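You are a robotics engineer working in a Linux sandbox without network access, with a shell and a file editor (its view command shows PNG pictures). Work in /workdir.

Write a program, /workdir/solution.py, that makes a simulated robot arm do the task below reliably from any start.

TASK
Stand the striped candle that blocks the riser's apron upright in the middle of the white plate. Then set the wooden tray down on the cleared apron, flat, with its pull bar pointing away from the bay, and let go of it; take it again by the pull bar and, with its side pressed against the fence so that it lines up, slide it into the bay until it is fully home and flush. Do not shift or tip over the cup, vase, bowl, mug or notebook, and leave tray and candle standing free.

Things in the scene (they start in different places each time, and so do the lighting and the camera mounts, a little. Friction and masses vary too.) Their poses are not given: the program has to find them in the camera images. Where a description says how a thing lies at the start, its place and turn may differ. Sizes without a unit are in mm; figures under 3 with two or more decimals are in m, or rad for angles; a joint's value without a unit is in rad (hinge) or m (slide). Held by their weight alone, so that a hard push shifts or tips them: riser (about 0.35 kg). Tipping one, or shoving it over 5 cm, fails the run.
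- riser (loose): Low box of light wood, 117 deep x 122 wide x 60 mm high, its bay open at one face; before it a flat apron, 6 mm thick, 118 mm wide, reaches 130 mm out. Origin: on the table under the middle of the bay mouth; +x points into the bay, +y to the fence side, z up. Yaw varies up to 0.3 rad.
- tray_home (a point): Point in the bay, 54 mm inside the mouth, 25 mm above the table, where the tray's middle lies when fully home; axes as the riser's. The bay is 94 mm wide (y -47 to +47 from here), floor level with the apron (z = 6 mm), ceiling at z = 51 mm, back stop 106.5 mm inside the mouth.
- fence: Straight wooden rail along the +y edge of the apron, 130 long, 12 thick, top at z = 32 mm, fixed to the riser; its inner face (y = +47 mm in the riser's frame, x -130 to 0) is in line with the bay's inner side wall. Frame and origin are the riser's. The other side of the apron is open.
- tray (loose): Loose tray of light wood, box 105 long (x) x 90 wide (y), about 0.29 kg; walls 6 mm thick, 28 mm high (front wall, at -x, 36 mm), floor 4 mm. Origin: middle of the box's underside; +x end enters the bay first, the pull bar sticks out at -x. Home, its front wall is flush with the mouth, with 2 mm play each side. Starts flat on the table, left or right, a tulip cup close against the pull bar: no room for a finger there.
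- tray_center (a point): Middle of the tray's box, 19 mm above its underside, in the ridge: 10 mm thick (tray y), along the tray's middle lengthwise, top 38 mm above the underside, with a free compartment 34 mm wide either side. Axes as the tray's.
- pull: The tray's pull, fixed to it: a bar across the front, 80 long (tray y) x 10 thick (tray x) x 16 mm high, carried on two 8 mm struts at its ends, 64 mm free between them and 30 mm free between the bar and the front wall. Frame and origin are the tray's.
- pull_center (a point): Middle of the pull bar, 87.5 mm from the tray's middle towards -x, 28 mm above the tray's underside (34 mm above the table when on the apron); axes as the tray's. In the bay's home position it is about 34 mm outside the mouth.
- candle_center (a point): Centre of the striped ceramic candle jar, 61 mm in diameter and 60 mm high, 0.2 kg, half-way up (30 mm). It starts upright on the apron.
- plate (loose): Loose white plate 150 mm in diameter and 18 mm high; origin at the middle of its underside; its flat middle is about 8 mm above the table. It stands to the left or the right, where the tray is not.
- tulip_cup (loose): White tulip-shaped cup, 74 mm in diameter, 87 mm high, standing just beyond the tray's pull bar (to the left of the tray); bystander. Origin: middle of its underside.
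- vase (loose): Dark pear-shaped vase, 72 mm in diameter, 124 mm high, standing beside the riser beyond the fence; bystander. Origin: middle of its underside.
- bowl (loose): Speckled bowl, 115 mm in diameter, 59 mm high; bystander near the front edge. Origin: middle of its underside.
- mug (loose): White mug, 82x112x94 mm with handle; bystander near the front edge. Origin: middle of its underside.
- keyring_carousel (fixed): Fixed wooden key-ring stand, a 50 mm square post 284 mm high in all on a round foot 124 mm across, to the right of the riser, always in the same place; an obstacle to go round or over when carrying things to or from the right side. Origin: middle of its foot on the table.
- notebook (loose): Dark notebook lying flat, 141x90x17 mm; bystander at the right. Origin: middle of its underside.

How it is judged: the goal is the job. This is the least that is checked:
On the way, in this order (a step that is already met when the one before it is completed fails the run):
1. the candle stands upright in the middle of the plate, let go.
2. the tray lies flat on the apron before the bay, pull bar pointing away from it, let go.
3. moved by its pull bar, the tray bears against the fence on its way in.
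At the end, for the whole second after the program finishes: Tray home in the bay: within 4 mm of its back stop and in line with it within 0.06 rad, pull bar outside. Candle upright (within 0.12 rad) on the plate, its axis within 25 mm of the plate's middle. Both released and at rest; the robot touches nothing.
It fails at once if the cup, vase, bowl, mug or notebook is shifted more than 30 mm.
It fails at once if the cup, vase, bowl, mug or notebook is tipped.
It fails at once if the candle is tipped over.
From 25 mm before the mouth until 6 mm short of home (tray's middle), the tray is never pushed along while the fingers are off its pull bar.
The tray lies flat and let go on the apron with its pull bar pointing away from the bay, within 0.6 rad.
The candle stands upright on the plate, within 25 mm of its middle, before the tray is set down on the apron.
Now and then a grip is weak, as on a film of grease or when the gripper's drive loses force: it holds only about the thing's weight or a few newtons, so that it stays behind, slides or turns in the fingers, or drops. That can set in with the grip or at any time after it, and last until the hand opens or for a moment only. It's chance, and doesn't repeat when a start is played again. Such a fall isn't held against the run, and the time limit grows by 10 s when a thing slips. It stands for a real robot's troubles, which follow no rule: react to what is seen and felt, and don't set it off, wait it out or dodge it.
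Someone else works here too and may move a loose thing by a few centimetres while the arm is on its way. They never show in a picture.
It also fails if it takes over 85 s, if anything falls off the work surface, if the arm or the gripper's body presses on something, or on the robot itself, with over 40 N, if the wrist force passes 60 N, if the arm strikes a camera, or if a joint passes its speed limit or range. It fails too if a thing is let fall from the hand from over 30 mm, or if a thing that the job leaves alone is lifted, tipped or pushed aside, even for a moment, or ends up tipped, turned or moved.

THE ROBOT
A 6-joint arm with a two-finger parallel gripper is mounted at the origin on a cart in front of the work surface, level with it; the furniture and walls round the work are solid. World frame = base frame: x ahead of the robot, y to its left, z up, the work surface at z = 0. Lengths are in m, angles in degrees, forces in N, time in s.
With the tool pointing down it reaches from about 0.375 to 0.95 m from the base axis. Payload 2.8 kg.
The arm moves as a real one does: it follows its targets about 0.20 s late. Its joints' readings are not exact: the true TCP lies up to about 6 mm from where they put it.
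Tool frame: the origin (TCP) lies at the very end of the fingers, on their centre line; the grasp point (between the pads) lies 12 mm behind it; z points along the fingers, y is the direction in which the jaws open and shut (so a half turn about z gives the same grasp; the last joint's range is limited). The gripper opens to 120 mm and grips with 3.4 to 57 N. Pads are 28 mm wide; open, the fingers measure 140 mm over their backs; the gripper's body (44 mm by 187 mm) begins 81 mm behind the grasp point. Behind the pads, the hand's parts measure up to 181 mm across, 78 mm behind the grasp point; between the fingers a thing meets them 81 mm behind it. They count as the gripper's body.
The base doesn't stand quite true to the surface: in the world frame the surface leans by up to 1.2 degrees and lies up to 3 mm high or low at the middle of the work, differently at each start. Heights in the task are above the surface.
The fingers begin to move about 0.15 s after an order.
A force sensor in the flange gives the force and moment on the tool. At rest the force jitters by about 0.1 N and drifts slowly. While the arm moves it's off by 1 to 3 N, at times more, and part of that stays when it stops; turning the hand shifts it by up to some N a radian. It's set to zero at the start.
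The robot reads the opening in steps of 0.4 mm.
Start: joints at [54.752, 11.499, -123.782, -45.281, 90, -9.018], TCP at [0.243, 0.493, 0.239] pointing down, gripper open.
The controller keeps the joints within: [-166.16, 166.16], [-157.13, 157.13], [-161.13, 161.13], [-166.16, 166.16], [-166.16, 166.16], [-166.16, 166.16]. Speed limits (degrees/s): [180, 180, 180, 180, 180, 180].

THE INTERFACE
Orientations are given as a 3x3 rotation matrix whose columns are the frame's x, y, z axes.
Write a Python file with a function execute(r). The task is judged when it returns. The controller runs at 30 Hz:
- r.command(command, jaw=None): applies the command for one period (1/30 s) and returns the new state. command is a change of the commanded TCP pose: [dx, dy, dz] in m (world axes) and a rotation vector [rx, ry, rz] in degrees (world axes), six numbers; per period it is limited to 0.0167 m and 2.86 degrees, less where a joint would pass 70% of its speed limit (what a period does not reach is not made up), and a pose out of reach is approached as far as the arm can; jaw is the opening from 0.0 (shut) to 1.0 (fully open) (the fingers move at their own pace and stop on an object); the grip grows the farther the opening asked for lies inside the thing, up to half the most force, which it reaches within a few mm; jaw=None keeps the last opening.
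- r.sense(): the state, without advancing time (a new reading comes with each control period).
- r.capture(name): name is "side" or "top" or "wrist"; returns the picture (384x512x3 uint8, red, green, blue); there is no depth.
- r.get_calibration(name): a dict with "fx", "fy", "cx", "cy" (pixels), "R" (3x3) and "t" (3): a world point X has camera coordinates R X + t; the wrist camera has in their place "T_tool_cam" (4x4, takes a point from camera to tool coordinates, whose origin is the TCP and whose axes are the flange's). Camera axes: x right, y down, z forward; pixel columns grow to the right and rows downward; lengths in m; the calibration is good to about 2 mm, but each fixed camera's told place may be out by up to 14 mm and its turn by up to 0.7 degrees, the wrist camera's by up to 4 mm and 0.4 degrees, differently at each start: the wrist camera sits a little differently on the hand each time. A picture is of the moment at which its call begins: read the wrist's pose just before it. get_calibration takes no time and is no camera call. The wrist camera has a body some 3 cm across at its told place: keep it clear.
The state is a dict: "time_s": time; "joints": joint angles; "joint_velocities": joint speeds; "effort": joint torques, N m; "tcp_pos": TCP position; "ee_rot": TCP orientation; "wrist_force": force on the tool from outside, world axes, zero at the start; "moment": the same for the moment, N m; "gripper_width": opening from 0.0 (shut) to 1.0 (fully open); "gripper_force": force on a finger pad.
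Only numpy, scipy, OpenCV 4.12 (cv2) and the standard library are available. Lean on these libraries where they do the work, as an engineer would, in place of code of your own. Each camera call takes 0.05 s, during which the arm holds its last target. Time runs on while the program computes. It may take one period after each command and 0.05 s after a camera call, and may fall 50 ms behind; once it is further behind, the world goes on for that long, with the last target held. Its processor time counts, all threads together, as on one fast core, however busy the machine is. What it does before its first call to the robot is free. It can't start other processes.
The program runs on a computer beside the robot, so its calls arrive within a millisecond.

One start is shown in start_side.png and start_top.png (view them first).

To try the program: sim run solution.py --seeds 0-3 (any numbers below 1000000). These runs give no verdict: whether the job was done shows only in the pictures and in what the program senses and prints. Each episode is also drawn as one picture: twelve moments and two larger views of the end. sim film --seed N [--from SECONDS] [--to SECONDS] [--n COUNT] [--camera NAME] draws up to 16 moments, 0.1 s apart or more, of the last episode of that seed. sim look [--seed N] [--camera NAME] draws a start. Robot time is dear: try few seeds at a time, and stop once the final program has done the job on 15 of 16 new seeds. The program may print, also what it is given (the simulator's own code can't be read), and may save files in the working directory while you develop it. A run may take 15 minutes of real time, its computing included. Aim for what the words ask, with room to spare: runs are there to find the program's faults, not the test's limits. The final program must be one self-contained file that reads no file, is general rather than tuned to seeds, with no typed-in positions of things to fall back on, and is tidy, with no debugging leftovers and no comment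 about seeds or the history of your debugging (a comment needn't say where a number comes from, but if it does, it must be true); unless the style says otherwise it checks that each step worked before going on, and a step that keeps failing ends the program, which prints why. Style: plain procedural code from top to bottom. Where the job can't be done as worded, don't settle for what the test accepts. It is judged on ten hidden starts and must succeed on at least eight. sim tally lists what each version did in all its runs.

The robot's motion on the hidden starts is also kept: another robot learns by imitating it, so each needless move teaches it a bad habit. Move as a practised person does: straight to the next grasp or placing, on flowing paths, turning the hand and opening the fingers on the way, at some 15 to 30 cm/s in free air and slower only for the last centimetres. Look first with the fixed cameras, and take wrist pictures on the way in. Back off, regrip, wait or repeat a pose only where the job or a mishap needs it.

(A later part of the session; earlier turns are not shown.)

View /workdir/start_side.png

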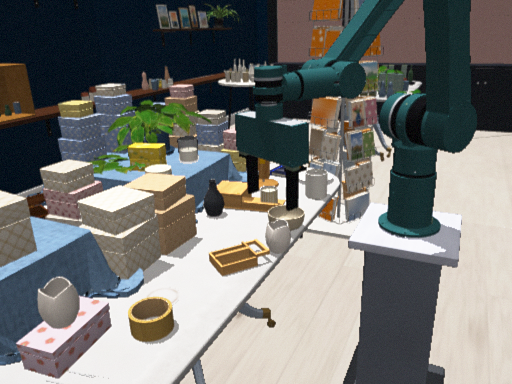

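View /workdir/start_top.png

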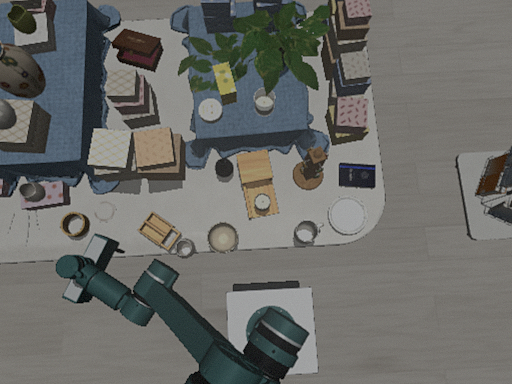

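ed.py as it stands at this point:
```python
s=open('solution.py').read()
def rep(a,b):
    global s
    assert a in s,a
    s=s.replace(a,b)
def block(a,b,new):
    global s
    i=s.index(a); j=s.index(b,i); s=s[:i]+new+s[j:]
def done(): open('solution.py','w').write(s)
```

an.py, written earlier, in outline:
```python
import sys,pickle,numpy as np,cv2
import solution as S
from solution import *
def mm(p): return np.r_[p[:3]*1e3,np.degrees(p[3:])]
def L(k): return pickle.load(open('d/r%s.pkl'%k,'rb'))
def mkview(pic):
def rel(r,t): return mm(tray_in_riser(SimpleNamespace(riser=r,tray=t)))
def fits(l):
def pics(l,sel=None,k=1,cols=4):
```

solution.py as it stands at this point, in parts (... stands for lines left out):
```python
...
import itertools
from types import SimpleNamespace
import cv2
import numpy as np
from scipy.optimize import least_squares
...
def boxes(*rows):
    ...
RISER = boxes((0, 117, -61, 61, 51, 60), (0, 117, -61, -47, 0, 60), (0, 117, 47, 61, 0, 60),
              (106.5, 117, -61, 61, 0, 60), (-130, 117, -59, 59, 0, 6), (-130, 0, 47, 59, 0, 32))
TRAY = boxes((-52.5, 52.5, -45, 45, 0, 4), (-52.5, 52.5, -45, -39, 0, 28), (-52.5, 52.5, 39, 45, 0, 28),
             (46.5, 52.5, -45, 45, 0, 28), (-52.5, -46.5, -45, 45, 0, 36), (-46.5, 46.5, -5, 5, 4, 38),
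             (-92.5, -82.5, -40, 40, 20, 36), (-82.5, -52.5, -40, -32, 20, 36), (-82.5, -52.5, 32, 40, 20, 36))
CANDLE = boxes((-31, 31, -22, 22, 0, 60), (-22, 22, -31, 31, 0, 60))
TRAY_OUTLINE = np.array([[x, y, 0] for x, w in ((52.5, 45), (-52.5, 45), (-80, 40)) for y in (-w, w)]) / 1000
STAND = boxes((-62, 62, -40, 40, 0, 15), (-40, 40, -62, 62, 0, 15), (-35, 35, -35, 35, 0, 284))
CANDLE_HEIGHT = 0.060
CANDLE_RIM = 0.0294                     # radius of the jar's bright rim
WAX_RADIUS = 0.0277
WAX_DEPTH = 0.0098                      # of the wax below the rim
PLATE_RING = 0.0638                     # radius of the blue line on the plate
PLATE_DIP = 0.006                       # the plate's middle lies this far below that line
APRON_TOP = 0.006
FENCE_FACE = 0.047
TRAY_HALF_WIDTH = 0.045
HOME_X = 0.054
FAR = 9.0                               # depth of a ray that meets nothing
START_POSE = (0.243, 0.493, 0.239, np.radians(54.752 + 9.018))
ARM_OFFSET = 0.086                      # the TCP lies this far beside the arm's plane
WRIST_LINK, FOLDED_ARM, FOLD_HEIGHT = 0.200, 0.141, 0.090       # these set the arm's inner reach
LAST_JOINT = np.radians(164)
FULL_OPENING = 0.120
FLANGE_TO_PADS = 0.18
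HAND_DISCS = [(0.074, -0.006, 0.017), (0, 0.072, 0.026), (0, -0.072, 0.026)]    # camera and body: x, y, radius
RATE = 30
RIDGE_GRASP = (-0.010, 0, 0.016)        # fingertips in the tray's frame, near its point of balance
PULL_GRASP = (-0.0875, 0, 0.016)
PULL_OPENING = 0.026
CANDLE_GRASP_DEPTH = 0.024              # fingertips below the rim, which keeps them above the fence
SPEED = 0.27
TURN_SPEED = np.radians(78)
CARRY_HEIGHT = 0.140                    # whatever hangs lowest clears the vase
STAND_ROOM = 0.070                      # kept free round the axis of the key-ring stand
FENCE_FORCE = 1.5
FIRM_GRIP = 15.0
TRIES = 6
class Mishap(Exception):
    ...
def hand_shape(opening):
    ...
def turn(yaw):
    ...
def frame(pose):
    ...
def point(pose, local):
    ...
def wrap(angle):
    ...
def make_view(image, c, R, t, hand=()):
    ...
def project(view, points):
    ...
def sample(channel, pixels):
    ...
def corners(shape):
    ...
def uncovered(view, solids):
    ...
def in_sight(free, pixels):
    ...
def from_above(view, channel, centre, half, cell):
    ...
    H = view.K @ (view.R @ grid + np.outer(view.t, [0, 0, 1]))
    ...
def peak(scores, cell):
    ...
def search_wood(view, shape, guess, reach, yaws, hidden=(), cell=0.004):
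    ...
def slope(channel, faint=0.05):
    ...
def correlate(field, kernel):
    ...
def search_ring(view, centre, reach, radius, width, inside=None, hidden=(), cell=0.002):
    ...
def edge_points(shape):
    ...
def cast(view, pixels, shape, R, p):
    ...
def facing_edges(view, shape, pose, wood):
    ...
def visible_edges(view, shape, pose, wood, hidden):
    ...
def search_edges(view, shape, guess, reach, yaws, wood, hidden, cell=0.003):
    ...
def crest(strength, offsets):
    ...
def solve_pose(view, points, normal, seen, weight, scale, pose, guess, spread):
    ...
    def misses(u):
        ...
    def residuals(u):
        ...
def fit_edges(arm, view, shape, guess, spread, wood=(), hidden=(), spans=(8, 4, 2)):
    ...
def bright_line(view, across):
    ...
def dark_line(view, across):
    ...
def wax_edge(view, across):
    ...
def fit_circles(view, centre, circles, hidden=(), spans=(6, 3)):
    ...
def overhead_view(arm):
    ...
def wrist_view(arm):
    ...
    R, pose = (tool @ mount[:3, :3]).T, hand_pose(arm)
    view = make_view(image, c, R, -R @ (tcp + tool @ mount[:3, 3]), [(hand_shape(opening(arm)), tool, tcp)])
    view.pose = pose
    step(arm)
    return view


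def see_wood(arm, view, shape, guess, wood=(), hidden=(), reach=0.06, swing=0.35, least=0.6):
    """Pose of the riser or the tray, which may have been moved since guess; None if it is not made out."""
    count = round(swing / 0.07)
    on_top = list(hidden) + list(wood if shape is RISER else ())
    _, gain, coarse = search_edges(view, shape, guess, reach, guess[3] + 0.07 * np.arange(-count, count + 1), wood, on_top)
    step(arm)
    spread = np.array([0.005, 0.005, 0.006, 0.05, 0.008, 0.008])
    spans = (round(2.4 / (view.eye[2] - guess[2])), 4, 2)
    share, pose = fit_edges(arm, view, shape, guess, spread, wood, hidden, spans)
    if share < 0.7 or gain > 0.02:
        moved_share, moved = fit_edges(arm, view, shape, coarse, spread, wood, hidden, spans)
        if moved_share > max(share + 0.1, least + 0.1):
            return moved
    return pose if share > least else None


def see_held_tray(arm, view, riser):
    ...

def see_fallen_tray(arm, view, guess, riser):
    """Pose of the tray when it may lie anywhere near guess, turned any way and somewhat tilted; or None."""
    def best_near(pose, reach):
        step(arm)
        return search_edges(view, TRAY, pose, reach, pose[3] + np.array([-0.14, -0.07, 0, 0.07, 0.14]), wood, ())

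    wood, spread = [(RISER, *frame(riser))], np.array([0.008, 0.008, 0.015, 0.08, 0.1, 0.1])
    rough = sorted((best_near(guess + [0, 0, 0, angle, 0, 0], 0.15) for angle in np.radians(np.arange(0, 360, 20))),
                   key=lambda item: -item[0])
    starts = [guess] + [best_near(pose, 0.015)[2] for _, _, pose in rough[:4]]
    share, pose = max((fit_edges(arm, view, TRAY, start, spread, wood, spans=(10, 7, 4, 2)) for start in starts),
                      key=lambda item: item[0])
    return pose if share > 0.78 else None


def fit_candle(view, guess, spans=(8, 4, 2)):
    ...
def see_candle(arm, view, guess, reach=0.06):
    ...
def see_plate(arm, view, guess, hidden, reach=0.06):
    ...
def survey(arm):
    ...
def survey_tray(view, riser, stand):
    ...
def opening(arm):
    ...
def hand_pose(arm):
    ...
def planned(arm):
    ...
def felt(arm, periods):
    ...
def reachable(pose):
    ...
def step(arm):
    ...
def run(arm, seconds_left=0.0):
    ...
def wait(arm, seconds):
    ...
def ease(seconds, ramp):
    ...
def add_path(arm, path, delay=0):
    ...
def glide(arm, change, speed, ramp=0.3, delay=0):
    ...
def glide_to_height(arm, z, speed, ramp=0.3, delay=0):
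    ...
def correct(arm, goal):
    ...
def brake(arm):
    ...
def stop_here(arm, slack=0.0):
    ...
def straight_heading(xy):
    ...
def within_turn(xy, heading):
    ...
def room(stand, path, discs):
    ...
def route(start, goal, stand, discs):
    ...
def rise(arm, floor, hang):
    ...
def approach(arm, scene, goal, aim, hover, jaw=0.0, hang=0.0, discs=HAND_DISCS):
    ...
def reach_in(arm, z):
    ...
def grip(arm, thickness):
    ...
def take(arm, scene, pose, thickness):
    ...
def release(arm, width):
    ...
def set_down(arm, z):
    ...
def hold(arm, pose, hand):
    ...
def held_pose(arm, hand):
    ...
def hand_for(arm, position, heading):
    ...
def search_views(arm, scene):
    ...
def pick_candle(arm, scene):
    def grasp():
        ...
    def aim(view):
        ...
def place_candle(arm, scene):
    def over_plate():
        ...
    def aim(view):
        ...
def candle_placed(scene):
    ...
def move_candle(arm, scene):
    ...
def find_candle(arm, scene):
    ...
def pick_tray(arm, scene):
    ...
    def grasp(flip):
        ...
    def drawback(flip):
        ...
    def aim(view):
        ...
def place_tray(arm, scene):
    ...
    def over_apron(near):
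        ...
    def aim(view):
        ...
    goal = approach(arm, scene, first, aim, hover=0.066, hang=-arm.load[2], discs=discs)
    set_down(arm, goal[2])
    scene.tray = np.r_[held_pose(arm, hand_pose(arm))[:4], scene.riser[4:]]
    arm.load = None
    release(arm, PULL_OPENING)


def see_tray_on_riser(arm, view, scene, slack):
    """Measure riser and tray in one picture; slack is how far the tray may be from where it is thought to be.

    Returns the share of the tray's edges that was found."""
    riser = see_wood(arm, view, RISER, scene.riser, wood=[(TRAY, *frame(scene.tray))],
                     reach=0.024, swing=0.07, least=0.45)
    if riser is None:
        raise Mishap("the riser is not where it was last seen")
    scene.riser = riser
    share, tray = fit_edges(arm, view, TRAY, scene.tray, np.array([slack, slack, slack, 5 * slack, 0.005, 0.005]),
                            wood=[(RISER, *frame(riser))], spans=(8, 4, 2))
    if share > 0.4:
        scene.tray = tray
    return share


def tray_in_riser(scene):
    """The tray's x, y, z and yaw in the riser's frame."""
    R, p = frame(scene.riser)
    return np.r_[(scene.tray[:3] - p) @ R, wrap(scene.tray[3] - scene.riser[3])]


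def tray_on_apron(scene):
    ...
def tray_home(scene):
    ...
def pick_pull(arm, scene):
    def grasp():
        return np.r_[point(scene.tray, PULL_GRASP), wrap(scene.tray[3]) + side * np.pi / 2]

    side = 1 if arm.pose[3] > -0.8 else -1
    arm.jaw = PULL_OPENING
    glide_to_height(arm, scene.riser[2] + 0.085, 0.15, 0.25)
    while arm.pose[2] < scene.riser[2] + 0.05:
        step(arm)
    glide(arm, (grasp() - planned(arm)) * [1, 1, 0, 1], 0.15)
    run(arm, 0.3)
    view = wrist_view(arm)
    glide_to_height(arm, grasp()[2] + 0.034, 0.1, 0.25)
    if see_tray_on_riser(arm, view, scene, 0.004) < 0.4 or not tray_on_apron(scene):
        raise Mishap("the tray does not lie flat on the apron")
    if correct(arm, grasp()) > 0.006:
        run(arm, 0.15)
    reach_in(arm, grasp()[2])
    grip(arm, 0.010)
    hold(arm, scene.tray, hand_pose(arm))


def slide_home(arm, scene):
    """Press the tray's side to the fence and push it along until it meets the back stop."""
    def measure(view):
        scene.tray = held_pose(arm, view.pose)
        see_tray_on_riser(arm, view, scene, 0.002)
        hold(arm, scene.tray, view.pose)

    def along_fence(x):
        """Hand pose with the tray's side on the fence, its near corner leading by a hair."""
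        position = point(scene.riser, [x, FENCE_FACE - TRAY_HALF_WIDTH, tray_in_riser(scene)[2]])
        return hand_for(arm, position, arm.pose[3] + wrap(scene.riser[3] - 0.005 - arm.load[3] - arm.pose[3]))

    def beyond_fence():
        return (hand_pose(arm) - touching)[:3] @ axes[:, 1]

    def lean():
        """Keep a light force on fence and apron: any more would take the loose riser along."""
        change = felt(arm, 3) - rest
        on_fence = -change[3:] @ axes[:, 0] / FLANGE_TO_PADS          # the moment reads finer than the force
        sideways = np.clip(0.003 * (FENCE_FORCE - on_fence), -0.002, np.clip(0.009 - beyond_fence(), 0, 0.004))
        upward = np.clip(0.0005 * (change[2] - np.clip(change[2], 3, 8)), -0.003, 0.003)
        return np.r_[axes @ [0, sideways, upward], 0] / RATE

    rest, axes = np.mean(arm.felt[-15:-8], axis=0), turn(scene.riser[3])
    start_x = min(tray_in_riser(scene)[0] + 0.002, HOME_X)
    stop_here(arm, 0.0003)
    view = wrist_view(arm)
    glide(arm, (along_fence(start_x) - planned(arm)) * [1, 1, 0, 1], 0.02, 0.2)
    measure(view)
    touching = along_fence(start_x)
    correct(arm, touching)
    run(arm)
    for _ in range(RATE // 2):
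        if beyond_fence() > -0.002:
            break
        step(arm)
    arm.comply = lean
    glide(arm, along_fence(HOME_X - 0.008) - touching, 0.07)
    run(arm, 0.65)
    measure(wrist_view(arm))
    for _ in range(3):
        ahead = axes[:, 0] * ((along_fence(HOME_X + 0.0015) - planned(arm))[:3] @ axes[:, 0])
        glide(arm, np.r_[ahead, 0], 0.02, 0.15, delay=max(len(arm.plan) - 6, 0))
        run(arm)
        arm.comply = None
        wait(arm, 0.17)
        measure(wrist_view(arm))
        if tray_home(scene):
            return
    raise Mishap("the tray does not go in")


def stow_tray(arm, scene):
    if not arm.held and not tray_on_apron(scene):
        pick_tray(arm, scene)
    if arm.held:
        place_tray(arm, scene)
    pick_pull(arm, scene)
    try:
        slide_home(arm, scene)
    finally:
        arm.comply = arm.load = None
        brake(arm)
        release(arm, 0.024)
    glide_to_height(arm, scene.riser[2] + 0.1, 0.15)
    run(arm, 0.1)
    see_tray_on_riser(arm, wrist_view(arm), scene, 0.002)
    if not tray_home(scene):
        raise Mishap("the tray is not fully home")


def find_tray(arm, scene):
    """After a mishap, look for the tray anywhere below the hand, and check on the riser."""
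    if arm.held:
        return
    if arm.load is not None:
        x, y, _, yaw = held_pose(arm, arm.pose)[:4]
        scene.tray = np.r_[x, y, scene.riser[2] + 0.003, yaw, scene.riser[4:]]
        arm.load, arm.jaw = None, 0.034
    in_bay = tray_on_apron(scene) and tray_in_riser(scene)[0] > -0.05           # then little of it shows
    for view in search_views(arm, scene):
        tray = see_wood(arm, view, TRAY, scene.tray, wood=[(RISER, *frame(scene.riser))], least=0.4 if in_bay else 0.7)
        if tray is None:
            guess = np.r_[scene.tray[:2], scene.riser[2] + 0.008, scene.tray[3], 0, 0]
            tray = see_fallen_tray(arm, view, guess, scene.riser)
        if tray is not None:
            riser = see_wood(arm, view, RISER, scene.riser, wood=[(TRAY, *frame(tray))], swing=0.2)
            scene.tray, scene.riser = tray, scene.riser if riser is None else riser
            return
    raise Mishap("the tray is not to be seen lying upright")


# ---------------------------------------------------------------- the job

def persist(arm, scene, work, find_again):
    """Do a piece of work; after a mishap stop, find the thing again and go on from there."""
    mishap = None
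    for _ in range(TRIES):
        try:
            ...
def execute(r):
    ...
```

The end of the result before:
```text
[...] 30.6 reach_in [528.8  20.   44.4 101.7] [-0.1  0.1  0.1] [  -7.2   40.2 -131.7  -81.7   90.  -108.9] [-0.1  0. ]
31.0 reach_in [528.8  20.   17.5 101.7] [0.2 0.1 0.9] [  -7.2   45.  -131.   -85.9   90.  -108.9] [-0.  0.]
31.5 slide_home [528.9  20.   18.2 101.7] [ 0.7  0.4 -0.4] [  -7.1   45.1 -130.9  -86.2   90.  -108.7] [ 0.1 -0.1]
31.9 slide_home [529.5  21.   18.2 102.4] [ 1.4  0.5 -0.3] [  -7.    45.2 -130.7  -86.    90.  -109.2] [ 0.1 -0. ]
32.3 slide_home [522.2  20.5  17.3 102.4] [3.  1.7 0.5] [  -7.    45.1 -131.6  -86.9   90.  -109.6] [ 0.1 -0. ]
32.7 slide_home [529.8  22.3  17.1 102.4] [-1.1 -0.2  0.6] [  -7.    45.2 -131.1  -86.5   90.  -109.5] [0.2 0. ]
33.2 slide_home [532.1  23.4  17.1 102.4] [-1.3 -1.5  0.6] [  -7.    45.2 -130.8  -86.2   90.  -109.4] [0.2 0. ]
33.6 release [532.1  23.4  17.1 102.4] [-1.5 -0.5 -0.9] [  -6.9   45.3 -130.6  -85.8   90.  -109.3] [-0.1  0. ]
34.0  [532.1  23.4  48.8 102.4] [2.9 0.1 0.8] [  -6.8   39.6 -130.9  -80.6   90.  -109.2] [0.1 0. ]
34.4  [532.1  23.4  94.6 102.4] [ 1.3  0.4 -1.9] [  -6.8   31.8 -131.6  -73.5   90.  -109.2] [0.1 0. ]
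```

```bash
cd /workdir && export OPENBLAS_NUM_THREADS=1; cp solution.py v18.py; cat > e1.py <<'E'
from ed import *
rep('''def see_wood(arm, view, shape, guess, wood=(), hidden=(), reach=0.06, swing=0.35, least=0.6):
    """Pose of the riser or the tray, which may have been moved since guess; None if it is not made out."""
    count = round(swing / 0.07)
    on_top = list(hidden) + list(wood if shape is RISER else ())
    _, gain, coarse = search_edges(view, shape, guess, reach, guess[3] + 0.07 * np.arange(-count, count + 1), wood, on_top)
    step(arm)
    spread = np.array([0.005, 0.005, 0.006, 0.05, 0.008, 0.008])
''','''def see_wood(arm, view, shape, guess, wood=(), hidden=(), reach=0.06, swing=0.35, height=0.006, least=0.6):
    """Pose of the riser or the tray, which may be out from guess by reach, swing and height; or None."""
    count = round(swing / 0.07)
    yaws = guess[3] + 0.07 * np.arange(-count, count + 1)
    on_top = list(hidden) + list(wood if shape is RISER else ())
    _, gain, coarse = search_edges(view, shape, guess, reach, yaws, wood, on_top)
    step(arm)
    spread = np.array([0.005, 0.005, height, 0.05, 1.3 * height, 1.3 * height])
''')
block('def see_tray_on_riser','def tray_in_riser','''def see_tray_on_riser(arm, view, scene, slack, swing):
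    """Measure the riser, and the tray lying on it, in one picture; the tray may be out by slack and swing.

    Returns the share of the tray's edges that was found."""
    riser = see_wood(arm, view, RISER, scene.riser, wood=[(TRAY, *frame(scene.tray))],
                     reach=0.024, swing=0.07, height=0.001, least=0.45)
    if riser is None:
        raise Mishap("the riser is not where it was last seen")
    scene.riser = riser
    flat = np.r_[point(riser, [*tray_in_riser(scene)[:2], APRON_TOP]), scene.tray[3], riser[4:]]
    share, tray = fit_edges(arm, view, TRAY, flat, np.array([slack, slack, slack / 4, swing, 0.003, 0.003]),
                            wood=[(RISER, *frame(riser))], spans=(8, 4, 2))
    if share > 0.35:
        scene.tray = tray
    return share


''')
rep("see_tray_on_riser(arm, view, scene, 0.004) < 0.4","see_tray_on_riser(arm, view, scene, 0.004, 0.02) < 0.4")
rep('''    grip(arm, 0.010)
    hold(arm, scene.tray, hand_pose(arm))
''','''    grip(arm, 0.010)
    hold(arm, scene.tray, hand_pose(arm))
    arm.load[3] = -side * np.pi / 2                 # the pads square the bar
''')
block('def slide_home','def stow_tray','''def slide_home(arm, scene):
    """Press the tray's side to the fence and push it along until it meets the back stop."""
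    def measure(view):
        scene.tray = held_pose(arm, view.pose)
        see_tray_on_riser(arm, view, scene, 0.002, 0.002)
        hold(arm, scene.tray, view.pose)

    def along_fence(x):
        """Hand pose with the tray's side on the fence, its near corner leading by a hair."""
        position = point(scene.riser, [x, FENCE_FACE - TRAY_HALF_WIDTH, tray_in_riser(scene)[2]])
        return hand_for(arm, position, arm.pose[3] + wrap(scene.riser[3] - 0.005 - arm.load[3] - arm.pose[3]))

    def beyond_fence():
        return (hand_pose(arm) - touching)[:3] @ axes[:, 1]

    def beyond_home(hand):
        return (hand - along_fence(HOME_X))[:3] @ axes[:, 0]

    def lean():
        """Keep a light force on fence and apron: any more would take the loose riser along."""
        if opening(arm) > arm.held + 0.005:
            raise Mishap("the pull bar forces the fingers apart")
        change = felt(arm, 3) - rest
        on_fence.append(-change[3:] @ axes[:, 0] / FLANGE_TO_PADS)        # the moment reads finer than the force
        sideways = np.clip(0.004 * (FENCE_FORCE - on_fence[-1]), -0.002, np.clip(0.009 - beyond_fence(), 0, 0.006))
        upward = np.clip(0.0005 * (change[2] - np.clip(change[2], 3, 8)), -0.003, 0.003)
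        return np.r_[axes @ [0, sideways, upward], 0] / RATE

    def push_to_stop():
        """Creep on until the back stop is felt as a jolt, or must have been met; the arm gives a little."""
        ahead = 0.014 - beyond_home(planned(arm))
        glide(arm, np.r_[axes[:, 0] * ahead, 0], 0.017, 0.15, delay=max(len(arm.plan) - 6, 0))
        while len(arm.plan):
            step(arm)
            jolt = (felt(arm, 2) - np.mean(arm.felt[-8:-5], axis=0))[3:] @ axes[:, 1] / FLANGE_TO_PADS
            if beyond_home(hand_pose(arm)) > (-0.003 if jolt > 0.45 else 0.003):
                arm.plan = arm.plan[:0]

    rest, axes, on_fence = np.mean(arm.felt[-15:-8], axis=0), turn(scene.riser[3]), []
    start_x = min(tray_in_riser(scene)[0] + 0.002, HOME_X - 0.002)
    stop_here(arm, 0.0003)
    view = wrist_view(arm)
    glide(arm, (along_fence(start_x) - planned(arm)) * [1, 1, 0, 1], 0.02, 0.2)
    measure(view)
    touching = along_fence(start_x)
    correct(arm, touching)
    run(arm)
    for _ in range(RATE // 2):
        if beyond_fence() > -0.002:
            break
        step(arm)
    arm.comply = lean
    if start_x < HOME_X - 0.02:
        glide(arm, along_fence(HOME_X - 0.006) - touching, 0.07)
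        run(arm, 0.65)
        measure(wrist_view(arm))
        run(arm, 0.2)
        if np.percentile(on_fence[len(on_fence) // 4:], 85) < 0.4 * FENCE_FORCE:
            glide(arm, (along_fence(-0.06) - planned(arm)) * [1, 1, 0, 0], 0.1)
            run(arm)
            raise Mishap("the tray does not bear on the fence")
    for _ in range(3):
        push_to_stop()
        arm.comply = None
        wait(arm, 0.17)
        measure(wrist_view(arm))
        if tray_home(scene):
            return
    raise Mishap("the tray does not go in")


''')
rep('''        arm.comply = arm.load = None
        brake(arm)
        release(arm, 0.024)
''','''        arm.comply = None
        brake(arm)
        scene.tray, arm.load = held_pose(arm, hand_pose(arm)), None
        release(arm, 0.024)
''')
rep('''    see_tray_on_riser(arm, wrist_view(arm), scene, 0.002)
    if not tray_home(scene):''','''    if see_tray_on_riser(arm, wrist_view(arm), scene, 0.002, 0.01) < 0.3 or not tray_home(scene):''')
block('def find_tray','# ---------------------------------------------------------------- the job','''def find_riser(arm, scene):
    """Look for the riser, which takes along the tray that is partly in its bay."""
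    *place, yaw = tray_in_riser(scene)
    for view in search_views(arm, scene):
        riser = see_wood(arm, view, RISER, scene.riser, wood=[(TRAY, *frame(scene.tray))], swing=0.2)
        if riser is not None:
            scene.riser, scene.tray = riser, np.r_[point(riser, place), riser[3] + yaw, riser[4:]]
            return
    raise Mishap("the riser is not to be seen")


def find_tray(arm, scene):
    """After a mishap, look for the tray anywhere below the hand, and check on the riser."""
    if arm.held:
        return
    if arm.load is not None:
        x, y, _, yaw = held_pose(arm, arm.pose)[:4]
        scene.tray = np.r_[x, y, scene.riser[2] + 0.003, yaw, scene.riser[4:]]
        arm.load, arm.jaw = None, 0.034
    elif tray_on_apron(scene) and tray_in_riser(scene)[0] > -0.045:
        find_riser(arm, scene)
        return
    for view in search_views(arm, scene):
        tray = see_wood(arm, view, TRAY, scene.tray, wood=[(RISER, *frame(scene.riser))], least=0.7)
        if tray is None:
            guess = np.r_[scene.tray[:2], scene.riser[2] + 0.008, scene.tray[3], 0, 0]
            tray = see_fallen_tray(arm, view, guess, scene.riser)
        if tray is not None:
            riser = see_wood(arm, view, RISER, scene.riser, wood=[(TRAY, *frame(tray))], swing=0.2)
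            scene.tray, scene.riser = tray, scene.riser if riser is None else riser
            return
    raise Mishap("the tray is not to be seen lying upright")


''')
rep('''    share, pose = max((fit_edges(arm, view, TRAY, start, spread, wood, spans=(10, 7, 4, 2)) for start in starts),
                      key=lambda item: item[0])
    return pose if share > 0.78 else None''','''    fits = [fit_edges(arm, view, TRAY, start, spread, wood, spans=(10, 7, 4, 2)) for start in starts]
    share, pose = max(fits, key=lambda item: item[0] * possible(item[1]))
    return pose if share > 0.78 and possible(pose) else None''')
rep('''    wood, spread = [(RISER, *frame(riser))], np.array([0.008, 0.008, 0.015, 0.08, 0.1, 0.1])
''','''    def possible(pose):
        x, y, z = (pose[:3] - riser[:3]) @ frame(riser)[0]
        return z > -0.01 and not (-0.03 < x < 0.15 and abs(y) < 0.09 and z < 0.03)      # not in the table or riser

    wood, spread = [(RISER, *frame(riser))], np.array([0.008, 0.008, 0.015, 0.08, 0.1, 0.1])
''')
done()
E
python3 e1.py
cat > t8.py <<'E'
from an import *
S.step=lambda a:None
for k in map(int,sys.argv[1:]):
  l=L(k); out=[]; sc=None; arm=SimpleNamespace(load=None)
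  for i,pic in enumerate(l['pics']):
    F=[f for f in l['fits'] if f[0]==i]
    if pic[4] not in('pick_pull','slide_home','') or i<5 or (sc is None and pic[4]!='pick_pull'): continue
    s=pic[1]; R=s['ee_rot']; hand=np.r_[s['tcp_pos'],np.arctan2(R[1,0],R[0,0])]
    try:
      if sc is None:
        sc=SimpleNamespace(riser=[f for f in F if f[1]=='R'][0][2],tray=[f for f in F if f[1]=='T'][0][2]); r0=sc.riser
        sh=see_tray_on_riser(None,mkview(pic),sc,.004,.02)
      elif pic[4]=='slide_home':
        if arm.load is None:
          hold(arm,sc.tray,hand); arm.load[3]=np.round(arm.load[3]/(np.pi/2))*np.pi/2
        sc.tray=held_pose(arm,hand); sh=see_tray_on_riser(None,mkview(pic),sc,.002,.002); hold(arm,sc.tray,hand)
      else: sh=see_tray_on_riser(None,mkview(pic),sc,.002,.01)
      out.append('%.2f R%s %s'%(sh,mm(sc.riser-r0)[[0,2]],rel(sc.riser,sc.tray)))
    except Mishap as e: out.append(str(e))
    if pic[4]=='': break
  print(k,*out)
  ev=[t for t,n in l['ev'] if n=='slide_home'][0]; rl=[t for t,n in l['ev'] if n=='release' and t>ev][0]
  T=[x[2] for x in l['ticks'] if ev<x[2]['time_s']<rl]; A=turn(r0[3]); m=np.array([x['moment']@A[:,1]/.18 for x in T]); X=np.array([(x['tcp_pos']-sc.riser[:3])@A[:,0] for x in T])*1e3+87.5
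  j=[(X[i],m[i-1:i+1].mean()-m[i-7:i-4].mean()) for i in range(8,len(T)) if X[i]>44]
  print('     jolt',[('%.1f:%.2f'%a) for a in j if a[1]>.35][:3], 'end %.1f'%X[-1])
E
python3 t8.py 26 27 28 29 30 32 35 36 37 38 39 40
```

```text
26 0.90 R[ 5.5 -0.4] [-62.9 -10.1   6.5   0. ] 0.76 R[ 6.3 -0.4] [-62.7  -9.7   6.3   0.4] 0.78 R[ 9.9 -0.2] [-7.2  1.9  6.   0. ] 0.65 R[11.2  0.1] [55.6 -2.4  6.  -0.8] 0.87 R[10.9 -0.1] [54.3  1.2  6.  -0.2]
     jolt ['53.1:0.76', '53.2:0.96', '53.2:1.00'] end 53.3
27 0.83 R[1.  0.1] [-60.   -7.9   6.    0.2] 0.74 R[2.  0.2] [-59.9  -8.3   6.1   0. ] 0.64 R[3.5 0.6] [-3.9  2.1  6.  -0.1] 0.70 R[ 4.5 -0.8] [55.3  0.8  6.   0.1] 0.70 R[ 5.7 -0.4] [53.5  0.3  6.   0.1]
     jolt ['52.3:0.78', '52.6:0.97', '52.9:1.11'] end 53.5
28 0.88 R[0.6 0.5] [-60.3  -4.8   6.1  -0.1] 0.80 R[0.1 0.5] [-57.7  -5.    5.9  -0.9] 0.77 R[3.1 0.1] [-2.8  2.8  5.8 -0. ] 0.73 R[4.4 0.3] [52.5  4.3  5.9  0.9] 0.69 R[3.6 0.7] [53.1  4.2  6.   0.5]
     jolt [] end 51.5
29 0.92 R[ 3.  -0.2] [-60.3  -4.4   6.8   0.3] 0.79 R[ 4.5 -0.3] [-59.4  -4.2   6.2   0.8] 0.67 R[ 6.3 -0.7] [-4.4  1.9  6.1  0.3] 0.63 R[ 5.7 -0.9] [55.9  0.9  6.   0.1] 0.60 R[7.  0.1] [54.8  1.4  6.   0.2]
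     jolt ['52.0:0.36', '52.0:0.94', '52.0:1.12'] end 52.7
30 0.91 R[0.6 0.2] [-61.9  -4.9   6.3  -0.1] 0.75 R[1.7 0.3] [-60.1  -4.8   6.3   0. ] 0.71 R[ 8.2 -0.1] [-10.2   1.6   5.9  -0.1] 0.76 R[8.3 0.1] [54.8  0.8  6.  -0.4] 0.91 R[8.4 0.4] [54.7  0.7  6.1 -0.4]
     jolt ['52.8:0.43', '52.8:0.50', '52.8:0.63'] end 52.8
32 0.89 R[0.3 0.2] [-62.  -11.5   6.2   0.7] 0.76 R[0.7 0.1] [-60.8 -11.4   6.    1.3] 0.59 R[ 0.8 -0.2] [ 0.6  2.4  6.1 -0.7] 0.81 R[ 1.6 -1. ] [55.5  4.5  6.   0.5] 0.85 R[3.  0.3] [54.   1.8  6.1 -0.4]
     jolt ['44.7:1.15', '45.8:1.19', '46.7:1.20'] end 54.1
35 0.92 R[0.6 0.2] [-61.6  -5.2   5.4  -0.1] 0.72 R[-0.   0.3] [-59.8  -5.4   6.2  -0.2] 0.63 R[ 2.3 -1.2] [-4.7  1.8  6.  -0. ] 0.59 R[ 4.1 -2.1] [51.4  2.2  6.  -0. ] 0.63 R[ 4.1 -2.3] [53.1  2.2  6.  -0. ] 0.66 R[ 4.7 -1.4] [52.7  0.1  6.1 -0.2]
     jolt [] end 51.9
36 0.93 R[ 2.2 -0.2] [-60.8  -8.2   5.8   0.2] 0.86 R[ 3.2 -0.2] [-59.2  -7.    6.4   0.8] 0.81 R[3.2 0.1] [-1.   0.8  6.  -1.2] 0.57 R[4.1 0.1] [53.6 -1.8  6.  -2.2] 0.81 R[4.4 0. ] [53.1 -1.4  6.1 -1.7]
     jolt ['51.0:0.48', '51.2:0.70', '51.4:0.77'] end 51.8
37 0.96 R[3.3 0.5] [-60.8  -6.2   6.    0.1] 0.89 R[4.7 0.5] [-58.5  -5.6   6.2  -0. ] 0.79 R[4.4 0.6] [-4.6  2.1  6.   0.1] 0.72 R[4.1 1.2] [50.3 -0.5  6.  -1. ] 0.69 R[4.2 1.3] [50.6 -0.5  6.  -1. ] 0.69 R[4.3 1.3] [50.7 -0.5  6.  -1. ] 0.81 R[4.  0.3] [51.9  2.7  6.  -0. ]
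     jolt [] end 49.1
38 0.88 R[-0.7  0.7] [-60.4  -4.3   6.7  -0.6] 0.69 R[2.6 0.7] [-60.8  -3.6   6.4   1. ] 0.62 R[2.5 1.9] [-1.8  2.2  6.1 -0. ] 0.71 R[1.2 2.8] [54.4 -0.7  6.  -1. ] 0.76 R[1.1 2.7] [55.1  0.5  6.1  0.1]
     jolt ['53.9:0.42', '54.1:0.78', '54.1:0.65'] end 54.3
39 0.91 R[2.2 0.3] [-60.9  -6.1   6.9  -0. ] 0.57 R[3.2 0.2] [-61.5  -4.7   6.1   0. ] 0.66 R[2.5 0.9] [-6.8  1.6  5.9 -0.6] 0.60 R[2.7 1.4] [49.1 -0.5  6.  -1. ] 0.57 R[3.4 1.3] [50.1  1.2  6.1 -0.3]
     jolt ['49.8:0.56', '49.9:0.84', '50.3:1.07'] end 50.7
40 0.82 R[ 0.5 -1. ] [-60.7  -5.7   6.7  -0.1] 0.50 R[ 1.7 -1. ] [-60.8  -6.    6.3   0. ] 0.36 R[ 1.9 -0.2] [-1.2  2.4  6.1  0.1] 0.42 R[ 5.4 -0.6] [53.   3.8  6.   0.1] 0.57 R[ 6.2 -0. ] [51.3  3.   6.   0.2]
     jolt [] end 51.8
```

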